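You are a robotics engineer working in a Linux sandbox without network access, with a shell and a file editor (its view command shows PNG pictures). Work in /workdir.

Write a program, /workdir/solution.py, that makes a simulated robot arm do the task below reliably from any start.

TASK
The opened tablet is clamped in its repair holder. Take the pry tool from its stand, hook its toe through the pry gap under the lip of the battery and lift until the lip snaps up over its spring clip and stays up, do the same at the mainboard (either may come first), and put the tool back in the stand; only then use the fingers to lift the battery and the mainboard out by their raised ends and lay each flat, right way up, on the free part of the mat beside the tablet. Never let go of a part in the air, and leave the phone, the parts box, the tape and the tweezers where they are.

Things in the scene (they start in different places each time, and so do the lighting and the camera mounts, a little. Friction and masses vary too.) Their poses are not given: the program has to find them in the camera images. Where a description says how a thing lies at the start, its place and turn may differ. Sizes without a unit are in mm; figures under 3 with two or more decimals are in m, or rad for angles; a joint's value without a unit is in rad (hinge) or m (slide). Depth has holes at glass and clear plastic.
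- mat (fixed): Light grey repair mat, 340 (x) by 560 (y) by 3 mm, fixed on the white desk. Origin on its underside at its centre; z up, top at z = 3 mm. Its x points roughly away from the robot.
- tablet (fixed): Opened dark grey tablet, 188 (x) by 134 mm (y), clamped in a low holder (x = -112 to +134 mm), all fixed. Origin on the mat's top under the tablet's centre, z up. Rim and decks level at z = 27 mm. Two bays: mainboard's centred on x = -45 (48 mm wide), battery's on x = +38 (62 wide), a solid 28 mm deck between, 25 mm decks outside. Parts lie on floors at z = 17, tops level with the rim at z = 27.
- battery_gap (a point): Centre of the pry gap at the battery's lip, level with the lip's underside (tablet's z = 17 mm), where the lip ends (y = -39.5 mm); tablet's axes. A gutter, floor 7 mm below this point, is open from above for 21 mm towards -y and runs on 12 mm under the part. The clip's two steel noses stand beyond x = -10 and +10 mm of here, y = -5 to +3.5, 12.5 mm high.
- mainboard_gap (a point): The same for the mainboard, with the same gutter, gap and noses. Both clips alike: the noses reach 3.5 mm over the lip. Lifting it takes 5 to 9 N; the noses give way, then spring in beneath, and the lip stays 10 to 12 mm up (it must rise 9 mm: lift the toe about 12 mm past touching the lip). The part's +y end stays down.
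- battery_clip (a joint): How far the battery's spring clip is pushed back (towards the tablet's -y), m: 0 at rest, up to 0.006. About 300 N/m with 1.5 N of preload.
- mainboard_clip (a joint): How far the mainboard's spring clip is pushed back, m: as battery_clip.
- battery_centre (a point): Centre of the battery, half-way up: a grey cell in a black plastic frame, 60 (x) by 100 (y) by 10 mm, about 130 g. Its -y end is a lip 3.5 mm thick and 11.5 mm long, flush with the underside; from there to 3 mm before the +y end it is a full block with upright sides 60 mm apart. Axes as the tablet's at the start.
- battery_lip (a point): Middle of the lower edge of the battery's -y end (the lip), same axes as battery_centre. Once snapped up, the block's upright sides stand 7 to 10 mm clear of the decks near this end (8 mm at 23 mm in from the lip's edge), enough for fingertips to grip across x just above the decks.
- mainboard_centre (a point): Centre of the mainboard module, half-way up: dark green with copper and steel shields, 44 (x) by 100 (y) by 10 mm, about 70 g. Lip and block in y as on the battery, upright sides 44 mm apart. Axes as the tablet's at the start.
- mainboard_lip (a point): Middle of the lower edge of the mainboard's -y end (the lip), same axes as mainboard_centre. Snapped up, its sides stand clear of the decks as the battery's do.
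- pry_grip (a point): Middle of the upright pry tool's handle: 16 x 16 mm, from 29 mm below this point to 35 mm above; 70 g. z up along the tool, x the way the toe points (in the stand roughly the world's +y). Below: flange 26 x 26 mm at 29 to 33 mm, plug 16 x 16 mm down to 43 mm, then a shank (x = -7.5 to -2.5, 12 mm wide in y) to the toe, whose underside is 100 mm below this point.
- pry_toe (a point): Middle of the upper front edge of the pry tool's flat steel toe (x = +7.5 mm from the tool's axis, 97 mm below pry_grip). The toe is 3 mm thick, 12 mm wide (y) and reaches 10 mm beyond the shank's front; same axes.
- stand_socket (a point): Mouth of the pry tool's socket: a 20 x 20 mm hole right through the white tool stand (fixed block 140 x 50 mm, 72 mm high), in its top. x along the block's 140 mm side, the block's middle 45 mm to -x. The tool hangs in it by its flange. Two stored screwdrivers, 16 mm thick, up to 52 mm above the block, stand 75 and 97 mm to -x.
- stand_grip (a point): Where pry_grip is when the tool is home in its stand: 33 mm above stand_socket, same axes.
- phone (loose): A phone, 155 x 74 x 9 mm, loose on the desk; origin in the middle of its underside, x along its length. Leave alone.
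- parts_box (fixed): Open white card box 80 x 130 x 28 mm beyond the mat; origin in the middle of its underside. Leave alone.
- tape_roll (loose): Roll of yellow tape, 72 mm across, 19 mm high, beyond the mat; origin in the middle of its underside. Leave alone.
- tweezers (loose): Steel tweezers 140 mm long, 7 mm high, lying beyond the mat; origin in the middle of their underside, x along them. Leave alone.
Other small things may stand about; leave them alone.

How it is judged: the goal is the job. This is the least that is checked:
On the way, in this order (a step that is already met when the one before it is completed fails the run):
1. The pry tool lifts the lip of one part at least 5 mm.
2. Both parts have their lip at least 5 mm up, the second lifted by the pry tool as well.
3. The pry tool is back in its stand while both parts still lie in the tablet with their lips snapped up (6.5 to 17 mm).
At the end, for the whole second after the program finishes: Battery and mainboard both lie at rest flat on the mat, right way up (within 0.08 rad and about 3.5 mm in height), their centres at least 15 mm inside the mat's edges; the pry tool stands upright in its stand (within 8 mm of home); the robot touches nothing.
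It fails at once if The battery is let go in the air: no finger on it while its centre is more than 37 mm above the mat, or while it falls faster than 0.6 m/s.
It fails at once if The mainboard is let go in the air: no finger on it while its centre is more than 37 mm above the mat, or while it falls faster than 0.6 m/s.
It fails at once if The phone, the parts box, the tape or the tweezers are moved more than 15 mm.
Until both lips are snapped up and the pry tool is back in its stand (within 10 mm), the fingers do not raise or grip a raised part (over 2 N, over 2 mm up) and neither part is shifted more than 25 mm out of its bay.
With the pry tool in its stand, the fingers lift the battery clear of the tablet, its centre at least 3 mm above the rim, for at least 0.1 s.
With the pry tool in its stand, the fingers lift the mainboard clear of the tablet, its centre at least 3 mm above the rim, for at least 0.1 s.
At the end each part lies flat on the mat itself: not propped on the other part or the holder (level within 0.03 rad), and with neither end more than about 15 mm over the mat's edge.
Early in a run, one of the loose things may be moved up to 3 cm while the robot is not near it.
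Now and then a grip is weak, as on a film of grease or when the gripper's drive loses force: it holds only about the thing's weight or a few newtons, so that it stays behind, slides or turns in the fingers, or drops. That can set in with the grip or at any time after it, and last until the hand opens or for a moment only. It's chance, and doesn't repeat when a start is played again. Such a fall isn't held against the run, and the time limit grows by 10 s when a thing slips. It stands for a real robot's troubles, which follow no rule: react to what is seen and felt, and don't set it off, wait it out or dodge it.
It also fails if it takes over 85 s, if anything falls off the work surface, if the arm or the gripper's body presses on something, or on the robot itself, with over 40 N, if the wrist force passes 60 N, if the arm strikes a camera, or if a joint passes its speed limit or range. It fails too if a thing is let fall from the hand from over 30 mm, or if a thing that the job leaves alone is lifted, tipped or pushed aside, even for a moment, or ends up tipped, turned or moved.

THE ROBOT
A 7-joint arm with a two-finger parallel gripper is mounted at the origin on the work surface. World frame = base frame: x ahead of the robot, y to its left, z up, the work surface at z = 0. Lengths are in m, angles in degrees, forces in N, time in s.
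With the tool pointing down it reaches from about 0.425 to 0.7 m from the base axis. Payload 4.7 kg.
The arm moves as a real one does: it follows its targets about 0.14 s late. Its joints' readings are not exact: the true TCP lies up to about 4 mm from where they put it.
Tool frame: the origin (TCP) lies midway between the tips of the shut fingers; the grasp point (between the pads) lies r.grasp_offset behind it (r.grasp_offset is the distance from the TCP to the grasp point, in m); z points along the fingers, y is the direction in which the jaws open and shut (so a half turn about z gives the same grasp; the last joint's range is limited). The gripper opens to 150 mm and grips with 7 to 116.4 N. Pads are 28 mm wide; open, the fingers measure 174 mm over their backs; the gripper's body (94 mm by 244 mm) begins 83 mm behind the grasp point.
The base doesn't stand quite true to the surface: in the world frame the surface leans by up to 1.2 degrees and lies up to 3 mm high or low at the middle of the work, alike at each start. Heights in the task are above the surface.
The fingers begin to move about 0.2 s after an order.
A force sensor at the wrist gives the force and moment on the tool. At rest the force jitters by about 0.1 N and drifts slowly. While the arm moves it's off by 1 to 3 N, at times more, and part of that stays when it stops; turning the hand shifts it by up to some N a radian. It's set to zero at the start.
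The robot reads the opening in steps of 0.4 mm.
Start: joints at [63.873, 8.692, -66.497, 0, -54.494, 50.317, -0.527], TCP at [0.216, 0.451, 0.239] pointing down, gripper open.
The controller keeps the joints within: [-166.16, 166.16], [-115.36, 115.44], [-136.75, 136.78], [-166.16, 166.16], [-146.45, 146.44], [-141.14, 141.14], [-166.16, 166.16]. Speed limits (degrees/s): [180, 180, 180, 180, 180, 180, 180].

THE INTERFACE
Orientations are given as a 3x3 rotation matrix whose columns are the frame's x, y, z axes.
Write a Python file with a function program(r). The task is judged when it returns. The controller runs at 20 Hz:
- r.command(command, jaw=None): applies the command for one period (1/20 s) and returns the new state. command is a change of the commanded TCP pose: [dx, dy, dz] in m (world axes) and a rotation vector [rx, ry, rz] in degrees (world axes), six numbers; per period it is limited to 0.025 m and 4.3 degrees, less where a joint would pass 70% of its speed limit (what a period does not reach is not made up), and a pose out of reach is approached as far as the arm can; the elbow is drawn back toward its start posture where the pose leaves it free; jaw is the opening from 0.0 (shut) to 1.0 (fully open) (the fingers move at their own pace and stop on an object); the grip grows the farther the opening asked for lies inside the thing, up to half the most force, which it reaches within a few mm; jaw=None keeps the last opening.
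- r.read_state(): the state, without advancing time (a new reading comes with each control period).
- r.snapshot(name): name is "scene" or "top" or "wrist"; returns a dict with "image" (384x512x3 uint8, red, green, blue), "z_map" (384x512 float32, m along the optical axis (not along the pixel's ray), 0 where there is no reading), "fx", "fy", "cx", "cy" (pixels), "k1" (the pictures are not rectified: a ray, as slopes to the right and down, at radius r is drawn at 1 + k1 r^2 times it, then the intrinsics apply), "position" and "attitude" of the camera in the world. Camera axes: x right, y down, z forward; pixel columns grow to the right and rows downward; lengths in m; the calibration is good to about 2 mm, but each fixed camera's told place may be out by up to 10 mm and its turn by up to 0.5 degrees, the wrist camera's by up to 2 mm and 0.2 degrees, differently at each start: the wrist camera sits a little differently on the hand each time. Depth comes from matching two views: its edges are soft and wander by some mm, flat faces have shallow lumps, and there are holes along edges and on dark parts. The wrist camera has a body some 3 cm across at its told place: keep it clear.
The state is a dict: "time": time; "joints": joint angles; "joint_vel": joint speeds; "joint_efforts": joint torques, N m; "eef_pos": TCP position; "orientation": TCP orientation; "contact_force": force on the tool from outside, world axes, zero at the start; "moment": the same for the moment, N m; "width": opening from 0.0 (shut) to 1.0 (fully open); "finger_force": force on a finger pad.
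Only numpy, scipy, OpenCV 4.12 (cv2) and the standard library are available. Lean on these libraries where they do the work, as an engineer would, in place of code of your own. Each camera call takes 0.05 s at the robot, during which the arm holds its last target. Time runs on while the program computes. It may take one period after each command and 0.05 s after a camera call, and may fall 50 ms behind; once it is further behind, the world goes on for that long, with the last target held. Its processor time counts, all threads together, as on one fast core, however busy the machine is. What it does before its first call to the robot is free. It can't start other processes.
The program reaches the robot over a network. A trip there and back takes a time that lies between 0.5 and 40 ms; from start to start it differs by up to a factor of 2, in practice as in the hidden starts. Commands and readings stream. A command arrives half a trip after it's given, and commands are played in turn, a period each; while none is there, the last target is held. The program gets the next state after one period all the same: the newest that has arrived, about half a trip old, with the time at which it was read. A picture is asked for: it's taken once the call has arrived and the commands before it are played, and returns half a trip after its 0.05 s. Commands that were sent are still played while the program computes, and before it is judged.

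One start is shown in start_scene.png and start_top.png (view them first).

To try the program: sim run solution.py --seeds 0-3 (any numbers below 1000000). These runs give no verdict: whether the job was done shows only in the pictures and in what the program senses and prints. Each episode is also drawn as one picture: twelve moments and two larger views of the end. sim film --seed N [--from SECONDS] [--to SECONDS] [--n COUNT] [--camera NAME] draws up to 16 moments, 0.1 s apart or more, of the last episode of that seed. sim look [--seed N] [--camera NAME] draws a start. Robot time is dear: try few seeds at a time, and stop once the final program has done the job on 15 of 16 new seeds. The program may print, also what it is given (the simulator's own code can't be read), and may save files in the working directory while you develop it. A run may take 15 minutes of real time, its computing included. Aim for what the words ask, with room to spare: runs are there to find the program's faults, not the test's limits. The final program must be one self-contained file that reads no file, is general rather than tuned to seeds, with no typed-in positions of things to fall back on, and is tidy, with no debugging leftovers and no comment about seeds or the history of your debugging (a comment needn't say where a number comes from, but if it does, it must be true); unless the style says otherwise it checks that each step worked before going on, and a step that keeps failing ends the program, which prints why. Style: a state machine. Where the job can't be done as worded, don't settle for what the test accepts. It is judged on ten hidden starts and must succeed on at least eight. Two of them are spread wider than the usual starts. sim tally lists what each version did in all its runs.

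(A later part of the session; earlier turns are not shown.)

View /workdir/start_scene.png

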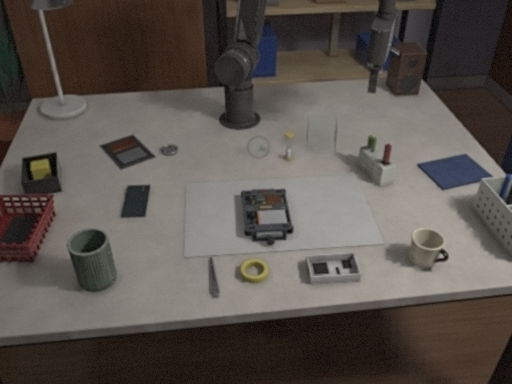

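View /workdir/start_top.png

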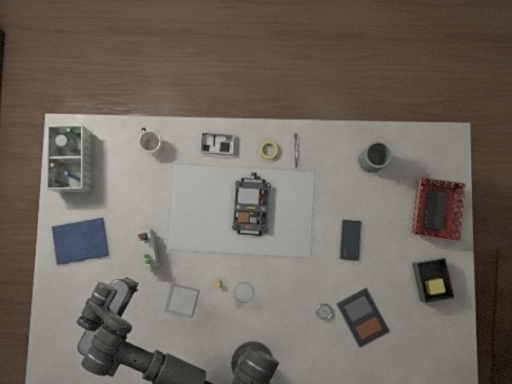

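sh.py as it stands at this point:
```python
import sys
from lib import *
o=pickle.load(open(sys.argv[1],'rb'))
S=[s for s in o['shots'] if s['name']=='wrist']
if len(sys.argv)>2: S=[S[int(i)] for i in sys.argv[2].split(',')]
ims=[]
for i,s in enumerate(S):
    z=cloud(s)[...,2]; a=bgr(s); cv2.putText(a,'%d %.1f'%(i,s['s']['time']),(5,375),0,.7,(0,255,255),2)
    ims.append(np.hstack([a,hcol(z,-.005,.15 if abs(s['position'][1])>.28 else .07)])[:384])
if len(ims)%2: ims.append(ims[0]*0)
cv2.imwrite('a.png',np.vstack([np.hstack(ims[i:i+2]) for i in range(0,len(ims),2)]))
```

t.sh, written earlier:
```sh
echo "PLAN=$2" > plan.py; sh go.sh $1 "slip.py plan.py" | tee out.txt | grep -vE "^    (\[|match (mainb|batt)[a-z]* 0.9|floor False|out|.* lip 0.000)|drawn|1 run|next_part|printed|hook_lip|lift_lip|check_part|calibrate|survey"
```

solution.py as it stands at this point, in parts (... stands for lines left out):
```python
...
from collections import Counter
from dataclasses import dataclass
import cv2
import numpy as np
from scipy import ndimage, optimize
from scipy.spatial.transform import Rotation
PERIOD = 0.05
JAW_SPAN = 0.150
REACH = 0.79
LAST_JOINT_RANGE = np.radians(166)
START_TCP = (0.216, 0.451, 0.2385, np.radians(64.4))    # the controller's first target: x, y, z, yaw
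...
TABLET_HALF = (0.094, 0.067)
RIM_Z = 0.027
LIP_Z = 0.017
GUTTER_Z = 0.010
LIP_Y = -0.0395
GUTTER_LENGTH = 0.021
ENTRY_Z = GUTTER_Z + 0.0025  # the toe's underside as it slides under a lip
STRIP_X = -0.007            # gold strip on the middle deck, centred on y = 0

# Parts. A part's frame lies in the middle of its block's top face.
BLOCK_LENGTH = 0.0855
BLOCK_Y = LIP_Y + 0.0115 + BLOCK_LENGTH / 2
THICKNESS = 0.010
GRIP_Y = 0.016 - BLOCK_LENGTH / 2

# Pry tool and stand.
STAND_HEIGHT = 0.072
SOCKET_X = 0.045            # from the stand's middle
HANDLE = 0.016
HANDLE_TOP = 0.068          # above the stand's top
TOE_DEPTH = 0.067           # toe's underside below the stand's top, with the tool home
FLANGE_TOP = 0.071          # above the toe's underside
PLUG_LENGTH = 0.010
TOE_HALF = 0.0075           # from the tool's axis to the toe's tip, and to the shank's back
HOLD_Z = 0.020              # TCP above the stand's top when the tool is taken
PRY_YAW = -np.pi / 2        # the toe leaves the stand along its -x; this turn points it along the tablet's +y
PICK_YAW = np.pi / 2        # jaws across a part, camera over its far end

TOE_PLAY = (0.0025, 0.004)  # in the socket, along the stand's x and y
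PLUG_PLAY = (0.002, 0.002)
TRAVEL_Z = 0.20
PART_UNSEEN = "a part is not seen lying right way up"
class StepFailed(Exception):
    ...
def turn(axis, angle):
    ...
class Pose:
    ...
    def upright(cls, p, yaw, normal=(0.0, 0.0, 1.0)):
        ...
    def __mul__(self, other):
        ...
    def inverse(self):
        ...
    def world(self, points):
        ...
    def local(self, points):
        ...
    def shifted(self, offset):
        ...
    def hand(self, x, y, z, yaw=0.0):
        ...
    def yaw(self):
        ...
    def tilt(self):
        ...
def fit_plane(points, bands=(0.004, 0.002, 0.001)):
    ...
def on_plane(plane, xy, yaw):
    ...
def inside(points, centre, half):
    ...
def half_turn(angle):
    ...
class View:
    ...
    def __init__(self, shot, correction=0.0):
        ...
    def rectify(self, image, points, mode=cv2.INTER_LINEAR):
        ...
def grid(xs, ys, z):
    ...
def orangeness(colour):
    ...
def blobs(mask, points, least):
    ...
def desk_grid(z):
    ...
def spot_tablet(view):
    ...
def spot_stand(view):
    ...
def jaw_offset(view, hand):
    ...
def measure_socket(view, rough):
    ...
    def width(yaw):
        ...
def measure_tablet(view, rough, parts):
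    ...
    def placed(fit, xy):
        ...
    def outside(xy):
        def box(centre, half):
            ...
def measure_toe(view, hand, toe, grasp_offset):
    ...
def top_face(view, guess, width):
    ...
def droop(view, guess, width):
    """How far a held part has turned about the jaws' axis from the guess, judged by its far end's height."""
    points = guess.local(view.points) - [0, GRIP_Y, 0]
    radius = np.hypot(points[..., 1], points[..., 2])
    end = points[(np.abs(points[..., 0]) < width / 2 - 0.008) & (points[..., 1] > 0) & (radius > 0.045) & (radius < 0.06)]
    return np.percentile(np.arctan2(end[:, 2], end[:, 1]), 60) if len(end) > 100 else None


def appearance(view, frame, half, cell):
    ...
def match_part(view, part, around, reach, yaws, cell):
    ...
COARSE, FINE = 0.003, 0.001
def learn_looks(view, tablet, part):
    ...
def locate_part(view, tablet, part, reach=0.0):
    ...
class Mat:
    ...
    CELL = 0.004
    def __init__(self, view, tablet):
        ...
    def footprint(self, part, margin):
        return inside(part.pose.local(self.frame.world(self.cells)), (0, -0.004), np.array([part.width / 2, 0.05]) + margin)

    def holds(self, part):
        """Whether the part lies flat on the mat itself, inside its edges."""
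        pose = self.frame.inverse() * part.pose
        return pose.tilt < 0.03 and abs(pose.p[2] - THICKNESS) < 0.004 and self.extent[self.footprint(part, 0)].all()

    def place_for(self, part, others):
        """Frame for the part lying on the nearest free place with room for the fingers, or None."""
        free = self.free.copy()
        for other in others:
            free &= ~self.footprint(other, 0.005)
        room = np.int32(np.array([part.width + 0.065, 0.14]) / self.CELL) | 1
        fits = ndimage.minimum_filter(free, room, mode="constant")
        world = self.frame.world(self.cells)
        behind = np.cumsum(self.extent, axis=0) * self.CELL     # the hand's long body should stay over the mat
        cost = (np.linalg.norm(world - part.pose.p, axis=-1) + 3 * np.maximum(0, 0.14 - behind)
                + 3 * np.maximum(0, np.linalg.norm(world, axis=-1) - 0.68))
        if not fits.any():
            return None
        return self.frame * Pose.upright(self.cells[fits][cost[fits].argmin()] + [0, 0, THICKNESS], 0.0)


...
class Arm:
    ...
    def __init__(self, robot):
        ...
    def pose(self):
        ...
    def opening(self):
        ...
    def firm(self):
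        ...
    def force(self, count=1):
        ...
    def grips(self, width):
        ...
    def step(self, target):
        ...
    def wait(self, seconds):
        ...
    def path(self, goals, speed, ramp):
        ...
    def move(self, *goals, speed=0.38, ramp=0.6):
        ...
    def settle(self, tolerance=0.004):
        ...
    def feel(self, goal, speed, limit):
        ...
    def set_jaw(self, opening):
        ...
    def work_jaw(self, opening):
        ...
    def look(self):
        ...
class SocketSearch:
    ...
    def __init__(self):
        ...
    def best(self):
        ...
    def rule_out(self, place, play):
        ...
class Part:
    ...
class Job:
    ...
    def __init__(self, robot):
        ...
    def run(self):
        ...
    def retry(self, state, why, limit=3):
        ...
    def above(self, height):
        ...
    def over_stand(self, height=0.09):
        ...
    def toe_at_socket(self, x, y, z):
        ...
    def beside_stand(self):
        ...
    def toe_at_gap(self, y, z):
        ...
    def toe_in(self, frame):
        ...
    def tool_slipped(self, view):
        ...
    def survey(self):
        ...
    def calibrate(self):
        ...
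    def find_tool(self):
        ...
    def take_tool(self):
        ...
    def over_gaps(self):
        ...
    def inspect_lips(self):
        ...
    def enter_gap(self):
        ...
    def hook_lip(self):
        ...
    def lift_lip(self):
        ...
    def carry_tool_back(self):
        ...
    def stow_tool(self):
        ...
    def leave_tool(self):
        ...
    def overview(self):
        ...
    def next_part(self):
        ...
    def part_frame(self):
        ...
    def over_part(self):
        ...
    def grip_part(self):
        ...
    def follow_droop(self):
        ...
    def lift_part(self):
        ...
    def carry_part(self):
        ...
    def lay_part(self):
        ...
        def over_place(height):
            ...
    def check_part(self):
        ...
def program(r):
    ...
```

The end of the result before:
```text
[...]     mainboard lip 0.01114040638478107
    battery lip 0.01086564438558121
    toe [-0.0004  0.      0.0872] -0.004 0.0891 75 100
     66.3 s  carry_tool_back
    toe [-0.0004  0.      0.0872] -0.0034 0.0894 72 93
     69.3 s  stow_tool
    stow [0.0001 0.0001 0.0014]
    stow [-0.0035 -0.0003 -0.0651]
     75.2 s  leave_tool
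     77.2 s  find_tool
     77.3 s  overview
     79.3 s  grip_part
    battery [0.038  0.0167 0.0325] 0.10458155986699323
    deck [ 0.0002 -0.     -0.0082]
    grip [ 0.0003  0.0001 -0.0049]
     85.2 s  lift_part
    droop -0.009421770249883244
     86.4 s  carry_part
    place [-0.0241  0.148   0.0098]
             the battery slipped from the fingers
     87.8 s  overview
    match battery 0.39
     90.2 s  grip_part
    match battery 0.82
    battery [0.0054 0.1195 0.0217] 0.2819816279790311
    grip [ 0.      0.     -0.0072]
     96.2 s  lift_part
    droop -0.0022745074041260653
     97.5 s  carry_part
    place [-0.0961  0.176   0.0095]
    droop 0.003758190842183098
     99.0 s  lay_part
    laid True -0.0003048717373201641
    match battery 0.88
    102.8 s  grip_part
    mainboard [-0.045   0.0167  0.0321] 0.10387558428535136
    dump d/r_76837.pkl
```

```bash
cd /workdir; sed -n '/^# -* moving/,$p' solution.py
```

```bash
cd /workdir; python3 - <<'E'
import pickle
for f in ('63677','76837'):
    o=pickle.load(open('d/r_%s.pkl'%f,'rb')); print([(i,round(s['s']['time'],1)) for i,s in enumerate(s for s in o['shots'] if s['name']=='wrist')])
    L=o['log']; print([(round(l[2]['time'],1),round(l[2]['finger_force'])) for i,l in enumerate(L) if all(k[1]==0 for k in L[max(0,i-12):i+1]) and l[2]['finger_force']<50][::8])
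E
python3 sh.py d/r_63677.pkl -6,-5,-4,-1
```

View /workdir/a.png

```text
# ---------------------------------------------------------------- moving

class Arm:
    """Smooth and guarded moves on top of the robot's stream of small steps."""

    def __init__(self, robot):
        self.robot = robot
        self.state = robot.read_state()
        self.target = Pose.upright([0, 0, 0], 0.0).hand(*START_TCP)
        self.jaw = 1.0
        self.forces = [self.state["contact_force"]]
        self.camera_offset = 0.0

    @property
    def pose(self):
        return Pose(self.state["eef_pos"], self.state["orientation"])

    @property
    def opening(self):
        return self.state["width"] * JAW_SPAN

    @property
    def firm(self):
        return self.state["finger_force"] > 20.0

    def force(self, count=1):
        return np.mean(self.forces[-count:], axis=0)

    def grips(self, width):
        return abs(self.opening - width) < 0.004

    def step(self, target):
        rotation = Rotation.from_matrix(target.R @ self.target.R.T).as_rotvec(degrees=True)
        self.state = self.robot.command(np.concatenate([target.p - self.target.p, rotation]), self.jaw)
        self.target = target
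        self.forces.append(self.state["contact_force"])

    def wait(self, seconds):
        for _ in range(round(seconds / PERIOD)):
            self.step(self.target)

    def path(self, goals, speed, ramp):
        """Poses, one a period, along straight lines through the goals, with ends and corners rounded."""
        start = self.target
        knots = np.array([[*pose.p, *Rotation.from_matrix(pose.R @ start.R.T).as_rotvec()]
                          for pose in (start, *goals)])
        legs = np.diff(knots, axis=0)
        travel, spin = np.linalg.norm(legs[:, :3], axis=1), np.linalg.norm(legs[:, 3:], axis=1)
        swing = spin + travel / 0.45        # the last joint also undoes the base's turn
        times = np.maximum.reduce([travel / speed, spin / 1.3, swing / 1.7])
        times = np.concatenate([[0], np.cumsum(times + 1e-6)]) / PERIOD
        window = np.hanning(round(ramp / PERIOD) + 3)[1:-1]
        ticks = np.arange(2 - len(window), np.ceil(times[-1]) + len(window))
        rows = np.column_stack([np.convolve(np.interp(ticks, times, column), window / window.sum(), "valid")
                                for column in knots.T])
        return [Pose(row[:3], Rotation.from_rotvec(row[3:]).as_matrix() @ start.R) for row in rows]

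    def move(self, *goals, speed=0.38, ramp=0.6):
        for pose in self.path(goals, speed, ramp):
            self.step(pose)

    def settle(self, tolerance=0.004):
        """Wait until the arm is within the tolerance of its target and its drift keeps it there.

        The base joint floats in its play for a while after a stop, so a few mm may remain when the wait ends.
        """
        for _ in range(3):
            trail = [self.pose.p] * 2
            for _ in range(32):
                self.step(self.target)
                trail.append(self.pose.p)
                error = trail[-1] - self.target.p
                ahead = error + 4 * (trail[-1] - trail[-3])
                if np.linalg.norm(np.array([error, ahead]) * [1, 1, 0.5], axis=1).max() < tolerance:
                    return
            print("timeout", error)
            if np.linalg.norm(error) < 0.005:
                return
            goal, self.target = self.target, self.pose      # the controller dropped part of a move: make it up
            self.move(goal, speed=0.1)
        raise StepFailed("the arm does not reach its target")

    def feel(self, goal, speed, limit):
        """Move to the goal unless more than the limiting force resists; True if it did."""
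        rest = self.force(4)
        heading = (goal.p - self.target.p) / np.linalg.norm(goal.p - self.target.p)
        for pose in self.path([goal], speed, 0.15) + [goal] * 16:
            self.step(pose)
            if (rest - self.force()) @ heading > limit:
                self.step(pose.shifted(heading * ((self.pose.p - pose.p) @ heading - 0.0005)))
                return True
            if pose is goal and (goal.p - self.pose.p) @ heading < 0.0007:
                break
        return False

    def set_jaw(self, opening):
        self.jaw = opening / JAW_SPAN

    def work_jaw(self, opening):
        """Open or shut the fingers and wait until they stand."""
        self.set_jaw(opening)
        self.wait(0.35)
        for _ in range(20):
            before = self.opening
            self.wait(0.1)
            if abs(self.opening - before) < 0.0006:
                break

    def look(self):
        shot = self.robot.snapshot("wrist")
        self.state = self.robot.read_state()
        return View(shot, -self.camera_offset * self.pose.R[:, 1])


# ---------------------------------------------------------------- the job

class SocketSearch:
    """Belief about where the socket lies round its measured place, narrowed each time the tool is blocked."""

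    def __init__(self):
        axis = np.linspace(-0.01, 0.01, 41)
        self.cells = grid(axis, axis, 0.0)[..., :2]
        self.belief = 1 / (1 + (self.cells ** 2).sum(axis=-1) / 0.002 ** 2) ** 2

    def best(self):
        return self.cells.reshape(-1, 2)[ndimage.uniform_filter(self.belief, 5).argmax()]

    def rule_out(self, place, play):
        self.belief[inside(self.cells, place, np.array(play) - 0.0004)] *= 0.02


@dataclass(eq=False)
class Part:
    name: str
    bay_x: float
    bay_width: float
    width: float
    looks: dict = None      # plan views, learnt while it lies in its bay
    pose: Pose = None       # where it was last seen or put
    raised: bool = False
    laid: bool = False


class Job:
    """The state machine: each state is a method that returns the next state, or None when the job is done."""

    def __init__(self, robot):
        self.robot = robot
        self.arm = Arm(robot)
        self.parts = [Part("mainboard", -0.045, 0.048, 0.044), Part("battery", 0.038, 0.062, 0.060)]
        self.part = None        # the part being worked on
        self.held = None        # its frame in the hand's
        self.tablet = None
        self.socket = None
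        self.handle = None      # like the socket's frame, but under where the tool now stands
        self.mat = None
        self.toe = None         # middle of the held tool's underside in the hand's frame
        self.aim = 0.0          # correction, along the tablet's y, to where the toe enters a gap
        self.entry_z = ENTRY_Z
        self.grip_z = -0.0125   # fingertips in the part's frame; below the decks until those have been felt
        self.failures = Counter()

    def run(self):
        state = self.survey
        while state:
            print(f"{self.arm.state['time']:5.1f} s  {state.__name__}")
            state = state()

    def retry(self, state, why, limit=3):
        """Go on with the given state, unless this failure has come too often."""
        self.failures[why] += 1
        if self.failures[why] > limit:
            raise StepFailed(why)
        print(f"         {why}")
        return state

    # Waypoints and checks shared by the states.

    def above(self, height):
        """The present target, raised to at least this height."""
        return self.arm.target.shifted([0, 0, max(0.0, height - self.arm.target.p[2])])

    def over_stand(self, height=0.09):
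        """Camera above the socket."""
        return self.socket.hand(-0.075, -0.02, height)

    def toe_at_socket(self, x, y, z):
        return self.socket.hand(x, y, z) * self.toe.inverse()

    def beside_stand(self):
        """On the tablet's side of the socket, which keeps a held tool off the screwdrivers."""
        return self.toe_at_socket(-0.01, np.copysign(0.06, self.socket.local(self.tablet.p)[1]), 0.04)

    def toe_at_gap(self, y, z):
        """The toe y beyond the middle of the present part's gap, its underside at the tablet's z."""
        return self.tablet.hand(self.part.bay_x, LIP_Y - GUTTER_LENGTH / 2 + self.aim + y, z, PRY_YAW) * self.toe.inverse()

    def toe_in(self, frame):
        return frame.local(self.arm.pose.world(self.toe.p))

    def tool_slipped(self, view):
        """Whether the grip is weak or the tool has slid or turned in it; its new place in the hand is kept."""
        if not self.arm.grips(HANDLE):
            raise StepFailed("the pry tool has fallen out of the hand")
        toe = measure_toe(view, self.arm.pose, self.toe, self.robot.grasp_offset)
        if toe is not self.toe:
            toe = measure_toe(self.arm.look(), self.arm.pose, self.toe, self.robot.grasp_offset)
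        slipped, self.toe = toe is not self.toe, toe
        return slipped or not self.arm.firm

    # Fetching the tool.

    def survey(self):
        view = View(self.robot.snapshot("top"))
        self.tablet = self.tablet or spot_tablet(view)
        self.socket = spot_stand(view)
        if not self.tablet:
            return self.retry(self.survey, "the tablet is not seen")
        if not self.socket:
            self.arm.move(self.tablet.hand(-0.05, 0, TRAVEL_Z))
            return self.retry(self.survey, "the stand is not seen")
        start, goal = self.arm.target, self.over_stand(TRAVEL_Z - STAND_HEIGHT)
        middle = (start.p + goal.p) / 2
        middle[:2] *= max(1.0, 0.42 / np.linalg.norm(middle[:2]))       # keep away from the base
        halfway = Pose(middle, Rotation.from_matrix([start.R, goal.R]).mean().as_matrix())
        self.arm.move(halfway, goal, self.over_stand())
        return self.calibrate

    def calibrate(self):
        self.arm.settle(0.002)
        offset = jaw_offset(self.arm.look(), self.arm.pose)
        if offset is None:
            return self.retry(self.calibrate, "the finger pads are not seen")
        self.arm.camera_offset = offset
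        return self.find_tool

    def find_tool(self):
        handle = measure_socket(self.arm.look(), self.socket)
        if not handle:
            return self.retry(self.find_tool, "the pry tool is not seen standing in its stand")
        print(self.socket.p, handle.p, handle.yaw, handle.R[:, 2])
        if not self.handle:
            self.socket = handle
        self.handle = Pose(handle.p, self.socket.R)
        if np.linalg.norm(self.handle.p - self.socket.p) > 0.006:
            raise StepFailed("the pry tool stands askew in its stand")
        return self.overview if all(part.raised for part in self.parts) else self.take_tool

    def take_tool(self):
        arm = self.arm
        self.aim, self.entry_z = 0.0, ENTRY_Z
        arm.set_jaw(0.04)
        arm.move(self.handle.hand(0, 0, 0.085), self.handle.hand(0, 0, HOLD_Z), speed=0.2, ramp=0.5)
        arm.settle(0.002)
        arm.work_jaw(0.0)
        if not (arm.grips(HANDLE) and arm.firm):
            return self.retry(self.leave_tool, "the fingers did not get a firm grip on the pry tool")
        self.toe = Pose(arm.pose.local(self.handle.world([0, 0, -TOE_DEPTH])) * [1, 0, 1], np.eye(3))
        arm.move(self.toe_at_socket(0, 0, 0.022), speed=0.13, ramp=0.3)
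        arm.settle()
        if not arm.grips(HANDLE):
            return self.retry(self.leave_tool, "the pry tool stayed behind")
        if self.tool_slipped(arm.look()):
            return self.retry(self.stow_tool, "the pry tool slipped in the fingers")
        arm.move(self.beside_stand(), self.tablet.hand(-0.02, 0.085, TRAVEL_Z - 0.02, PRY_YAW), self.over_gaps())
        return self.inspect_lips

    # Prying.

    def over_gaps(self):
        """Camera above the tablet, the held tool clear of it."""
        return self.tablet.hand(-0.02, 0.085, 0.058, PRY_YAW) * self.toe.inverse()

    def inspect_lips(self):
        self.arm.settle(0.002)
        view = self.arm.look()
        if not self.parts[0].looks:
            tablet = measure_tablet(view, self.tablet, self.parts)
            if not tablet:
                return self.retry(self.inspect_lips, "the tablet's outline does not fit")
            print(self.tablet.p, tablet.p, tablet.yaw, tablet.R[:, 2])
            self.tablet = tablet
            for part in self.parts:
                learn_looks(view, tablet, part)
        for part in self.parts:
            part.pose = top_face(view, self.tablet * Pose.upright([part.bay_x, BLOCK_Y, RIM_Z], 0.0), part.width)
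            if not part.pose:
                return self.retry(self.inspect_lips, f"the {part.name} is not seen in its bay")
            lift = self.tablet.local(part.pose.world([0, LIP_Y - BLOCK_Y, 0]))[2] - RIM_Z
            print(part.name, "lip", lift)
            if part.raised and lift < 0.007:
                self.retry(None, f"the {part.name}'s lip did not stay up")
            part.raised = lift >= 0.007
        if self.tool_slipped(view):
            return self.retry(self.carry_tool_back, "the pry tool slipped in the fingers")
        return self.carry_tool_back if all(part.raised for part in self.parts) else self.enter_gap

    def enter_gap(self):
        arm = self.arm
        self.part = next(part for part in self.parts if not part.raised)
        arm.move(self.toe_at_gap(0, 0.052), speed=0.2)
        touched = arm.feel(self.toe_at_gap(0, 0.033), 0.05, 6.0)
        if not touched:
            arm.settle(0.0012)
            touched = arm.feel(self.toe_at_gap(0, self.entry_z), 0.022, 3.0)
        height = self.toe_in(self.tablet)[2]
        print("floor", touched, self.toe_in(self.tablet))
        if not touched:
            return self.hook_lip
        if height < GUTTER_Z + 0.006:
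            self.entry_z = height + 0.0025
        else:                               # on the rim behind the gap, or on the lip or the clip before it
            self.aim += 0.0025 if abs(height - RIM_Z) < 0.0015 else -0.0025
        arm.move(self.toe_at_gap(0, 0.058), self.over_gaps(), speed=0.22, ramp=0.45)
        return self.retry(self.inspect_lips, "the toe did not get into the gap", 4)

    def hook_lip(self):
        arm = self.arm
        rest = arm.force(3)[2]
        # Aimed slightly upwards, because the joints' friction lets the toe sink as it advances.
        blocked = arm.feel(self.toe_at_gap(0.0105, self.entry_z + 0.0015), 0.018, 2.5)
        under = self.toe_in(self.tablet)[1] + TOE_HALF - self.aim - LIP_Y
        print("hook", blocked, self.toe_in(self.tablet), arm.force(3)[2] - rest)
        if under < 0.004:                   # dragging on the floor, or stopped by the lip's edge
            self.entry_z += 0.0015 if arm.force(3)[2] - rest > 2.0 else -0.0015
            arm.step(Pose(arm.pose.p, arm.target.R))
        return self.lift_lip

    def lift_lip(self):
        arm = self.arm
        first = len(arm.forces)
        top = self.entry_z + 0.014
        rise = top - self.tablet.local(arm.target.world(self.toe.p))[2]
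        jammed = arm.feel(arm.target.shifted(self.tablet.R[:, 2] * rise), 0.018, 20.0)
        pull = np.array(arm.forces[first:])[:, 2]
        snapped = not jammed and pull[-1] - pull.min() > 2.0
        print("lift", jammed, self.toe_in(self.tablet), pull[-1] - pull.min())
        arm.feel(self.toe_at_gap(0, min(top, self.toe_in(self.tablet)[2] + 0.001)), 0.022, 4.0)
        print("out", self.toe_in(self.tablet))
        self.part.raised = True
        if snapped and arm.firm and not all(part.raised for part in self.parts):
            arm.move(self.toe_at_gap(0, 0.052), speed=0.1, ramp=0.2)
            return self.enter_gap
        arm.move(self.toe_at_gap(0, 0.066), self.over_gaps(), speed=0.22, ramp=0.45)
        return self.inspect_lips

    # Putting the tool back.

    def carry_tool_back(self):
        pace = {} if self.arm.firm else {"speed": 0.25, "ramp": 1.0}
        self.arm.move(self.above(TRAVEL_Z - 0.02), self.beside_stand(), self.toe_at_socket(0, 0, 0.024), **pace)
        self.arm.settle()
        self.tool_slipped(self.arm.look())
        return self.stow_tool

    def stow_tool(self):
        arm = self.arm
        search = SocketSearch()
        # Toe height at each leg's end, speed, force limit, and whether a tight entry follows.
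        legs = [(0.005, 0.05, 6.0, True), (-0.005, 0.022, 3.0, False),
                (PLUG_LENGTH + 0.004 - TOE_DEPTH, 0.07, 6.0, True),
                (0.003 - TOE_DEPTH, 0.022, 3.5, False), (-0.005 - TOE_DEPTH, 0.012, 2.5, False)]
        start = 0.024
        for attempt in range(7):
            x, y = search.best()
            if np.linalg.norm(self.toe_at_socket(x, y, start).p - arm.target.p) > 0.001:
                arm.move(self.toe_at_socket(x, y, start), speed=0.08, ramp=0.3)
            for height, speed, limit, tight in legs:
                if height < start:
                    if arm.feel(self.toe_at_socket(x, y, height), speed, limit):
                        break
                    if tight:
                        arm.settle(0.001)
            toe = self.toe_in(self.socket)
            print("stow", toe)
            home = toe[2] < 0.004 - TOE_DEPTH
            slid_home = not arm.grips(HANDLE) or (toe[2] < -0.03 and attempt >= 4)
            if home or slid_home:
                return self.leave_tool
            search.rule_out(toe[:2], TOE_PLAY if toe[2] > -0.03 else PLUG_PLAY)
            start = toe[2] + 0.011
            arm.move(self.toe_at_socket(x, y, start), speed=0.08, ramp=0.1)
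        raise StepFailed("the pry tool does not go into its socket")

    def leave_tool(self):
        self.arm.work_jaw(0.04)
        self.arm.move(self.socket.hand(0, 0, 0.10), self.over_stand(0.10), speed=0.25, ramp=0.45)
        self.arm.settle()
        return self.find_tool

    # Lifting the parts out.

    def overview(self):
        arm = self.arm
        x, y = (-0.11, -0.09) if self.failures[PART_UNSEEN] % 2 else (-0.06, -0.02)     # peek round the bracket
        arm.move(self.above(0.12), self.tablet.hand(x, y, TRAVEL_Z + 0.01))
        arm.settle()
        view = arm.look()
        self.mat = Mat(view, self.tablet)
        for part in self.parts:
            pose = locate_part(view, self.tablet, part, reach=0.16)
            if pose:
                part.pose = pose
                part.laid = self.mat.holds(part)
            elif not part.laid:
                return self.retry(self.overview, PART_UNSEEN)
        return self.next_part

    def next_part(self):
        self.part = next((part for part in reversed(self.parts) if not part.laid), None)
        return self.grip_part if self.part else None

    def part_frame(self):
        """The frame in which the part is gripped: at its raised end, and a little nearer upright than the part."""
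        pose = self.part.pose
        share = 0.08 / max((self.tablet.inverse() * pose).tilt, 0.08)
        return Pose.upright(pose.world([0, GRIP_Y, 0]), pose.yaw, (1 - share) * pose.R[:, 2] + share * self.tablet.R[:, 2])

    def over_part(self):
        """Camera above the part."""
        return self.part_frame().hand(0, -0.052, 0.06, PICK_YAW)

    def grip_part(self):
        arm, part = self.arm, self.part
        bearing = np.arctan2(part.pose.p[1], part.pose.p[0])
        if abs(part.pose.yaw + PICK_YAW - bearing) > LAST_JOINT_RANGE:
            raise StepFailed(f"the {part.name} lies turned further than the hand can follow")
        arm.set_jaw(part.width + 0.016)
        arm.move(self.above(0.085), self.over_part())
        arm.settle(0.003)
        pose = locate_part(arm.look(), self.tablet, part)
        if not pose:
            return self.retry(self.overview, f"the {part.name} is not where it was")
        part.pose = pose
        print(part.name, (self.tablet.inverse() * pose).p, (self.tablet.inverse() * pose).tilt)
        frame = self.part_frame()
        arm.move(frame.hand(0, 0, 0.03, PICK_YAW), frame.hand(0, 0, 0.004, PICK_YAW), speed=0.15, ramp=0.5)
        arm.settle(0.002)
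        if arm.feel(frame.hand(0, 0, self.grip_z, PICK_YAW), 0.016, 2.5):
            contact = frame.local(arm.pose.p)[2]
            print("deck", frame.local(arm.pose.p))
            if contact > -0.003:
                return self.retry(self.grip_part, f"the fingers do not get down beside the {part.name}")
            self.grip_z = contact + 0.001   # fingertips that press on the deck would jam as they shut
            arm.move(frame.hand(0, 0, contact + 0.011, PICK_YAW), speed=0.1, ramp=0.1)
            arm.wait(0.15)
            arm.move(frame.hand(0, 0, self.grip_z, PICK_YAW), speed=0.025, ramp=0.15)
        arm.work_jaw(0.0)
        print("grip", frame.local(arm.pose.p))
        if not (arm.grips(part.width) and arm.firm):
            arm.work_jaw(part.width + 0.016)
            return self.retry(self.grip_part, f"the fingers did not get a firm grip on the {part.name}")
        self.held = arm.pose.inverse() * part.pose
        self.held.p[1] = 0.0
        return self.lift_part

    def follow_droop(self):
        """Take a turn of the held part in the fingers into its frame in the hand, and return the angle."""
        angle = droop(self.arm.look(), self.arm.pose * self.held, self.part.width) or 0.0
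        print("droop", angle)
        if abs(angle) > 0.05:
            pivot = Pose.upright([0, GRIP_Y, -0.004], 0.0)
            self.held = self.held * pivot * Pose(np.zeros(3), turn("x", max(angle, -0.5))) * pivot.inverse()
        return angle

    def lift_part(self):
        arm, part = self.arm, self.part
        taken = arm.target
        lowest = self.tablet.local(part.pose.world([[0, 0.046, -THICKNESS], [0, -0.054, -THICKNESS]]))[:, 2].min()
        stuck = arm.feel(taken.shifted(self.tablet.R[:, 2] * max(0.042 - lowest, 0.015)), 0.045, 15.0)
        if not stuck and arm.grips(part.width) and arm.firm and self.follow_droop() > -0.15:
            return self.carry_part
        if arm.grips(part.width):           # set it back down before letting go
            arm.feel(taken, 0.025, 15.0)
        arm.work_jaw(part.width + 0.008)
        return self.retry(self.grip_part, f"the {part.name} did not come up with the fingers")

    def carry_part(self):
        arm, part = self.arm, self.part
        place = self.mat.place_for(part, [other for other in self.parts if other is not part])
        if not place:
            raise StepFailed(f"there is no room on the mat for the {part.name}")
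        print("place", self.tablet.local(place.p))
        level = Pose(arm.pose.world(self.held.p), place.R)
        level = level.shifted([0, 0, max(0.0, place.p[2] + 0.044 - level.p[2])])
        part.pose = place
        arm.move(*(pose * self.held.inverse() for pose in (level, place.shifted([0, 0, level.p[2] - place.p[2]]))),
                 speed=0.2, ramp=0.5)
        arm.settle(0.006)
        if not arm.grips(part.width):
            return self.retry(self.overview, f"the {part.name} slipped from the fingers")
        if abs(self.follow_droop()) > 0.05:
            arm.move(place.shifted([0, 0, 0.04]) * self.held.inverse(), speed=0.1, ramp=0.3)
        return self.lay_part

    def lay_part(self):
        arm, part = self.arm, self.part

        def over_place(height):
            return part.pose.shifted([0, 0, height]) * self.held.inverse()

        touched = arm.feel(over_place(0.006), 0.06, 5.0) or arm.feel(over_place(-0.008), 0.012, 3.0)
        gap = arm.pose.p[2] - over_place(0).p[2]
        print("laid", touched, gap)
        if touched and gap > 0.004:         # one end hangs low: press on until the part has turned flat
            arm.feel(over_place(-0.003), 0.02, 12.0)
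        if not touched and arm.grips(part.width):
            arm.move(over_place(0.03), speed=0.1, ramp=0.2)
            return self.retry(self.lay_part, f"the {part.name} is not felt to touch the mat", 1)
        arm.work_jaw(part.width + 0.007)    # only a little, in case a fingertip presses on the mat
        arm.move(arm.target.shifted([0, 0, 0.055]), self.over_part(), speed=0.2, ramp=0.45)
        return self.check_part

    def check_part(self):
        part = self.part
        self.arm.settle()
        pose = locate_part(self.arm.look(), self.tablet, part)
        if pose:
            part.pose = pose
            print((self.mat.frame.inverse() * pose).p, (self.mat.frame.inverse() * pose).tilt)
        if not pose or not self.mat.holds(part):
            return self.retry(self.overview, f"the {part.name} does not lie flat on the mat")
        part.laid = True
        return self.next_part


def program(r):
    try:
        Job(r).run()
        print("Done: both parts lie on the mat and the pry tool is in its stand.")
    except StepFailed as failure:
        print(f"Stopped: {failure}.")
```

```text
[(0, 3.7), (1, 3.8), (2, 7.1), (3, 10.4), (4, 24.5), (5, 27.6), (6, 34.1), (7, 36.2), (8, 38.5), (9, 43.3), (10, 47.1), (11, 49.5), (12, 53.1), (13, 56.6), (14, 60.0)]
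[(45.3, 0), (45.7, 0), (46.1, 0), (46.5, 0), (46.9, 0)]
[(0, 3.7), (1, 3.7), (2, 7.4), (3, 10.7), (4, 26.0), (5, 26.1), (6, 29.0), (7, 35.4), (8, 38.7), (9, 42.0), (10, 45.4), (11, 52.0), (12, 55.3), (13, 58.6), (14, 66.3), (15, 69.3), (16, 77.3), (17, 79.3), (18, 81.4), (19, 86.4), (20, 90.2), (21, 92.7), (22, 97.5), (23, 99.0), (24, 102.8), (25, 104.2)]
[(41.2, 14), (41.6, 11), (42.0, 11), (42.4, 11), (42.8, 11), (43.2, 11), (43.6, 11), (44.0, 11), (44.4, 11), (44.8, 11), (45.2, 11), (45.7, 11), (46.1, 11), (46.5, 11), (46.9, 11), (47.3, 11), (47.7, 11), (48.1, 11), (48.5, 11), (48.9, 11), (49.3, 11), (49.7, 11), (50.1, 11), (54.5, 21), (54.9, 21), (55.3, 21), (55.7, 21), (56.1, 21), (56.5, 21), (56.9, 21), (57.3, 21), (57.7, 21), (58.1, 21), (58.6, 21), (59.0, 21), (59.4, 21), (59.8, 21), (60.2, 21), (60.6, 21), (61.0, 21), (61.4, 21), (61.8, 21), (62.2, 21), (62.6, 21), (63.0, 21), (87.7, 0), (88.1, 0), (88.5, 0), (88.9, 0), (89.3, 0), (89.7, 0)]
```

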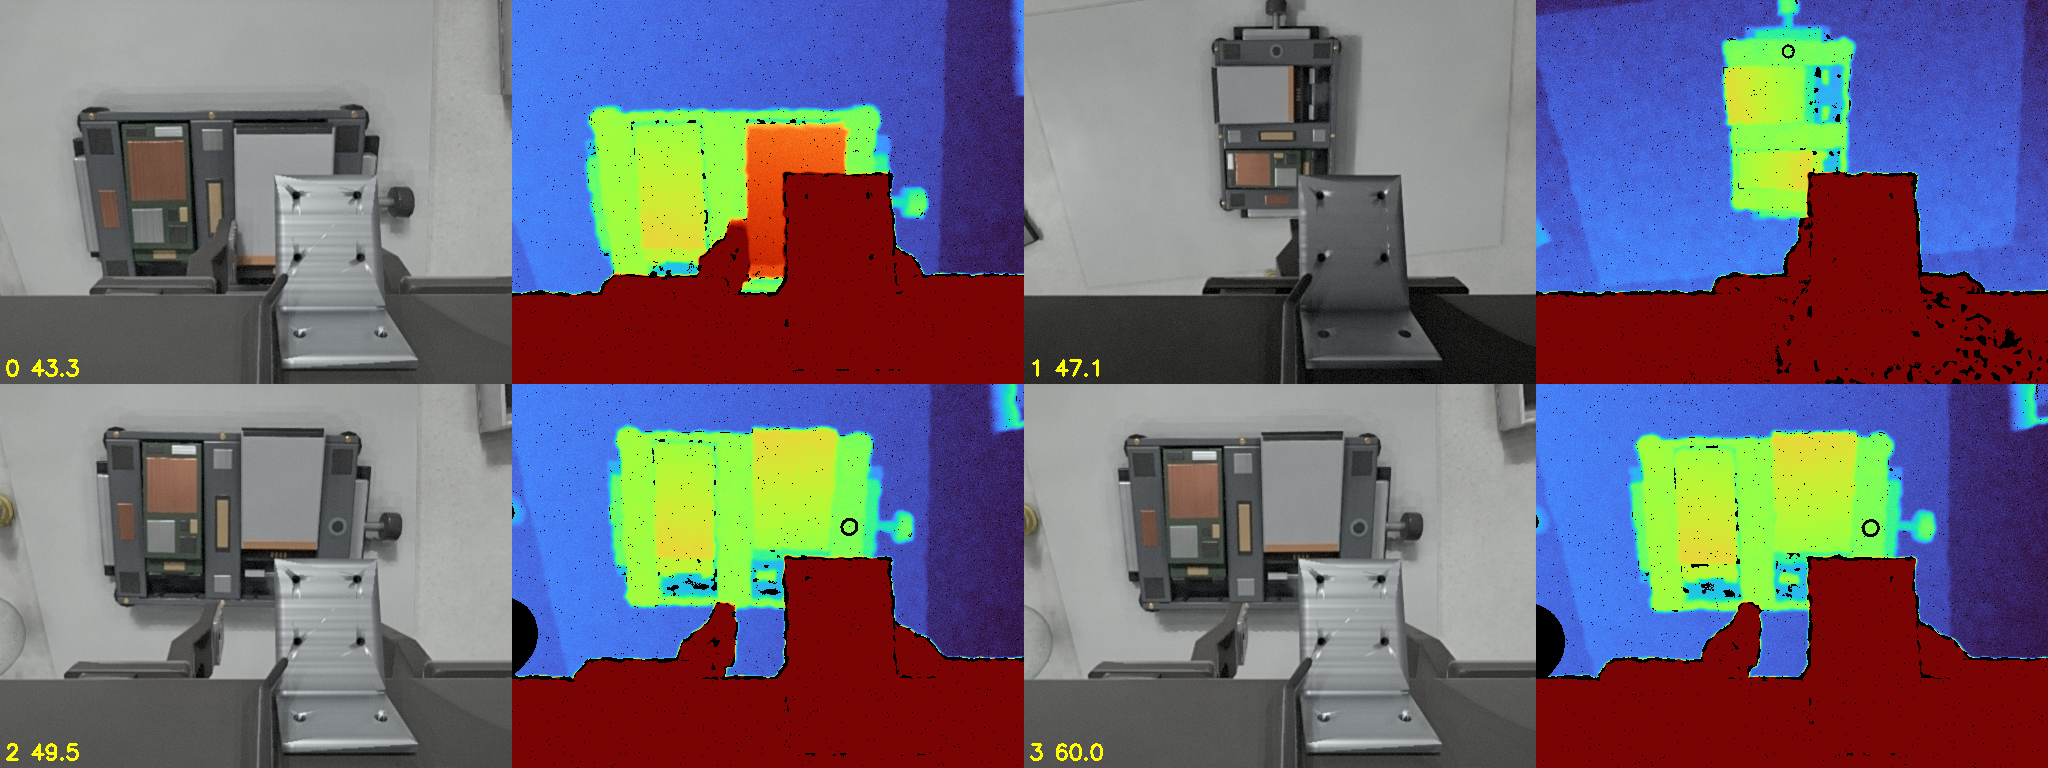

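```bash
cd /workdir; python3 - <<'E'
s=open('solution.py').read()
def rep(a,b):
    global s
    assert s.count(a)==1,a
    s=s.replace(a,b)
def between(a,b,new):
    global s
    i=s.index(a); j=s.index(b,i); s=s[:i]+new+s[j:]
between("    def feel(","    def set_jaw",'''    def feel(self, *goals, speed, limit):
        """Move straight through the goals unless more than the limiting force resists; True if it did."""
        rest = self.force(4)
        goal = goals[-1]
        heading = (goal.p - self.target.p) / max(np.linalg.norm(goal.p - self.target.p), 1e-9)
        for pose in self.path(goals, speed, 0.15) + [goal] * 16:
            self.step(pose)
            if (rest - self.force()) @ heading > limit:
                self.step(pose.shifted(heading * ((self.pose.p - pose.p) @ heading - 0.0005)))
                return True
            if pose is goal and (goal.p - self.pose.p) @ heading < 0.0007:
                break
        return False

''')
rep('''        """Poses, one a period, along straight lines through the goals, with ends and corners rounded."""''','''        """Poses, one a period, along straight lines through the goals, with ends and corners rounded.

        The speed is one number, or one for each leg.
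        """''')
rep("> 20.0\n","> 15.0\n")
between("        # Toe height at each leg","            toe = self.toe_in(self.socket)",'''        start = 0.024
        for attempt in range(7):
            x, y = search.best()

            def lower(*heights, speed, limit):
                return arm.feel(*(self.toe_at_socket(x, y, height) for height in heights), speed=speed, limit=limit)

            if np.linalg.norm(self.toe_at_socket(x, y, start).p - arm.target.p) > 0.001:
                arm.move(self.toe_at_socket(x, y, start), speed=0.08, ramp=0.3)
            blocked = start > 0.005 and lower(0.005, speed=0.06, limit=6.0)
            if not blocked and start > PLUG_ENTRY + 0.015:
                arm.settle(0.001)
                blocked = lower(min(-0.005, start - 0.012), PLUG_ENTRY + 0.004, speed=(0.022, 0.08), limit=5.0)
            if not blocked:
                arm.settle(0.001)
                lower(0.003 - TOE_DEPTH, -0.005 - TOE_DEPTH, speed=(0.025, 0.012), limit=3.0)
''')
rep("PLUG_LENGTH = 0.010\n","PLUG_ENTRY = 0.010 - TOE_DEPTH  # the toe's height as the plug reaches the socket's mouth\n")
import re
s=re.sub(r"(arm\.feel\(.*?\)|arm\.feel\(taken), (0\.\d+), (\d+\.\d)\)",r"\1, speed=\2, limit=\3)",s)
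rep("arm.feel(over_place(0.006), speed=0.06, limit=5.0) or arm.feel(over_place(-0.008), speed=0.012, limit=3.0)","arm.feel(over_place(0.005), over_place(-0.008), speed=(0.06, 0.012), limit=3.5)")
rep("        if touched and gap > 0.004:         # one end","        if touched and gap > 0.004 and arm.grips(part.width):       # one end")
rep("arm.move(frame.hand(0, 0, self.grip_z, PICK_YAW), speed=0.025, ramp=0.15)","arm.feel(frame.hand(0, 0, self.grip_z, PICK_YAW), speed=0.03, limit=5.0)")
between("    def part_frame(","    def grip_part(",'''    def part_frame(self, y):
        """A frame at y along the part's top, a little nearer upright than the part."""
        pose = self.part.pose
        share = 0.08 / max((self.tablet.inverse() * pose).tilt, 0.08)
        normal = (1 - share) * pose.R[:, 2] + share * self.tablet.R[:, 2]
        return Pose.upright(pose.world([0, y, 0]), pose.yaw, normal)

    def over_part(self):
        """Camera above the part."""
        return Pose.upright(self.part.pose.p, self.part.pose.yaw).hand(0, -0.08, 0.062, PICK_YAW)

''')
rep("        frame = self.part_frame()\n","        self.by_lip = pose.R[:, 1] @ self.tablet.R[:, 2] < 0.04     # after a fall, the far end may be the raised one\n        frame = self.part_frame(GRIP_Y if self.by_lip else FAR_GRIP_Y)\n")
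rep("GRIP_Y = 0.016 - BLOCK_LENGTH / 2\n","GRIP_Y = 0.016 - BLOCK_LENGTH / 2\nFAR_GRIP_Y = 0.015\n")
rep("        self.tablet = None\n","        self.by_lip = True      # whether it is held at its lip end\n        self.tablet = None\n")
rep("        angle = droop(self.arm.look(), self.arm.pose * self.held, self.part.width) or 0.0\n","        angle = droop(self.arm.look(), self.arm.pose * self.held, self.part.width) if self.by_lip else 0.0\n")
rep("if len(end) > 100 else None","if len(end) > 100 else 0.0")
rep("def place_for(self, part, others):","def place_for(self, part, others, stand):")
rep("                + 3 * np.maximum(0, np.linalg.norm(world, axis=-1) - 0.68))","                + 3 * np.maximum(0, np.linalg.norm(world, axis=-1) - 0.68)\n                + 3 * np.maximum(0, 0.2 - np.linalg.norm(world - stand, axis=-1)))")
rep("if other is not part])","if other is not part], self.socket.p)")
open('solution.py','w').write(s)
E
grep -n "feel(" solution.py; sh t.sh 7 "[('carry_part',1,8,30,5),('lift_part',3,1,40,3)]"; sh t.sh 12 "[('take_tool',1,48,30,3),('carry_part',2,14,30,5)]"
```

```text
517:    def feel(self, *goals, speed, limit):
738:        touched = arm.feel(self.toe_at_gap(0, 0.033), speed=0.05, limit=6.0)
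741:            touched = arm.feel(self.toe_at_gap(0, self.entry_z), speed=0.022, limit=3.0)
757:        blocked = arm.feel(self.toe_at_gap(0.0105, self.entry_z + 0.0015), speed=0.018, limit=2.5)
770:        jammed = arm.feel(arm.target.shifted(self.tablet.R[:, 2] * rise), speed=0.018, limit=20.0)
774:        arm.feel(self.toe_at_gap(0, min(top, self.toe_in(self.tablet)[2] + 0.001)), speed=0.022, limit=4.0)
800:                return arm.feel(*(self.toe_at_socket(x, y, height) for height in heights), speed=speed, limit=limit)
878:        if arm.feel(frame.hand(0, 0, self.grip_z, PICK_YAW), speed=0.016, limit=2.5):
886:            arm.feel(frame.hand(0, 0, self.grip_z, PICK_YAW), speed=0.03, limit=5.0)
909:        stuck = arm.feel(taken.shifted(self.tablet.R[:, 2] * max(0.042 - lowest, 0.015)), speed=0.045, limit=15.0)
913:            arm.feel(taken, speed=0.025, limit=15.0)
941:        touched = arm.feel(over_place(0.005), over_place(-0.008), speed=(0.06, 0.012), limit=3.5)
945:            arm.feel(over_place(-0.003), speed=0.02, limit=12.0)
seed 7: ran (77.06 s, 0.94 s of it while the program computed)
  peaks (forces smoothed over 0.04 s; joint_speed as a share of its limit): {'wrist_N': 14.36, 'joint_speed': 0.52}
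      3.8 s  find_tool
      3.9 s  take_tool
    toe [-0.0007  0.      0.0873] -0.0026 0.0876 61 39
      9.8 s  inspect_lips
    toe [-0.0007  0.      0.0873] -0.0036 0.0881 66 28
     10.5 s  enter_gap
    hook False [-0.0456 -0.0399  0.0131] 0.38247526167572565
    lift False [-0.0447 -0.0393  0.0261] 3.27854985696192
     17.1 s  enter_gap
    hook False [ 0.0372 -0.0399  0.013 ] -0.037950137044603593
    lift False [ 0.0384 -0.0396  0.0258] 3.8295701784707026
     24.2 s  inspect_lips
    mainboard lip 0.010570156989650654
    battery lip 0.010960840215847329
    toe [-0.0007  0.      0.0873] -0.003 0.0872 64 39
     24.6 s  carry_tool_back
    toe [-0.0007  0.      0.0873] -0.0009 0.088 86 40
     27.6 s  stow_tool
    stow [ 0.0006  0.0003 -0.0671]
     31.4 s  leave_tool
     33.2 s  find_tool
     33.3 s  overview
     35.4 s  grip_part
    battery [0.038  0.0148 0.0327] 0.11167123938450384
    deck [ 0.0001 -0.     -0.0078]
    grip [ 0.     -0.0001 -0.0067]
     42.2 s  lift_part
    droop 0.00023726253943523432
     43.2 s  carry_part
    place [0.04   0.148  0.0097]
             the battery slipped from the fingers
     44.6 s  overview
    match battery 0.0
     47.0 s  grip_part
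    battery [0.0385 0.0205 0.0335] 0.10967572671662829
    grip [-0.0001  0.     -0.0067]
     52.4 s  lift_part
    droop 0.0
     53.4 s  carry_part
    place [0.04   0.148  0.0097]
    droop 0.0
     54.6 s  lay_part
    laid True 0.00035189847625254154
     58.3 s  grip_part
    mainboard [-0.045   0.0158  0.0321] 0.10974218252829958
    grip [ 0.0001 -0.0002 -0.0067]
     62.6 s  lift_part
             the mainboard did not come up with the fingers
     65.4 s  grip_part
    mainboard [-0.045   0.0158  0.0321] 0.10954842171407184
    grip [ 0.0001 -0.0001 -0.0067]
     69.7 s  lift_part
    droop 0.0016232963026421758
     70.7 s  carry_part
    place [-0.052   0.148   0.0095]
    droop 0.0008767345099130047
     72.3 s  lay_part
    laid True 0.00029972678596366324
    Done: both parts lie on the mat and the pry tool is in its stand.
    dump d/r_63677.pkl
seed 12: ran (73.86 s, 0.45 s of it while the program computed)
  peaks (forces smoothed over 0.04 s; joint_speed as a share of its limit): {'wrist_N': 25.73, 'joint_speed': 0.45}
      2.6 s  find_tool
      2.7 s  take_tool
    toe [-0.0015  0.      0.087 ] -0.005 0.104 23 72
    toe [-0.0015  0.      0.087 ] -0.0054 0.0909 30 119
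             the pry tool slipped in the fingers
      6.0 s  stow_tool
    stow [ 0.0017  0.0005 -0.0202]
      7.9 s  leave_tool
      9.9 s  find_tool
     10.0 s  take_tool
    toe [-0.001  -0.      0.0871] -0.0014 0.0878 78 50
             the pry tool slipped in the fingers
     13.2 s  stow_tool
    stow [-0.0002  0.0001 -0.0713]
     17.2 s  leave_tool
     19.1 s  find_tool
     19.1 s  take_tool
    toe [-0.0004  0.      0.0869] -0.0042 0.0879 69 39
     24.6 s  inspect_lips
    battery lip -4.028410894053869e-05
    toe [-0.0004  0.      0.0869] -0.0024 0.0871 76 41
     25.4 s  enter_gap
    hook False [-0.0454 -0.0399  0.0131] 0.12272119265217984
    lift False [-0.0447 -0.0392  0.026 ] 3.453137291019458
     32.2 s  enter_gap
    hook False [ 0.0373 -0.0401  0.0131] 0.2514793422330994
    lift False [ 0.038  -0.0394  0.0259] 3.7798347644393657
     39.4 s  inspect_lips
    mainboard lip 0.011368109345787972
    battery lip 0.010918071744216797
    toe [-0.0004  0.      0.0869] -0.0025 0.0865 56 24
     40.0 s  carry_tool_back
    toe [-0.0004  0.      0.0869] -0.0022 0.0874 62 34
     42.5 s  stow_tool
    stow [ 0.0001  0.0007 -0.0672]
     46.0 s  leave_tool
     47.8 s  find_tool
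     47.8 s  overview
     49.8 s  grip_part
    battery [0.037  0.0168 0.0323] 0.11163735958730855
    deck [ 0.0002 -0.0001 -0.0091]
    grip [ 0.0002 -0.0002 -0.008 ]
     56.7 s  lift_part
    droop -0.00530219960029158
     57.7 s  carry_part
    place [0.036  0.148  0.0098]
    droop -0.003992834836272257
     59.2 s  lay_part
    laid True -3.18455481379213e-05
     63.6 s  grip_part
    mainboard [-0.046   0.0167  0.0325] 0.11142618181113227
    grip [ 0.0002 -0.0003 -0.008 ]
     67.8 s  lift_part
    droop -0.004479139882844737
     68.8 s  carry_part
    place [-0.056  0.148  0.01 ]
             the mainboard slipped from the fingers
     70.1 s  overview
    match mainboard 0.84
    match battery 0.85
    Done: both parts lie on the mat and the pry tool is in its stand.
    dump d/r_44637.pkl
```

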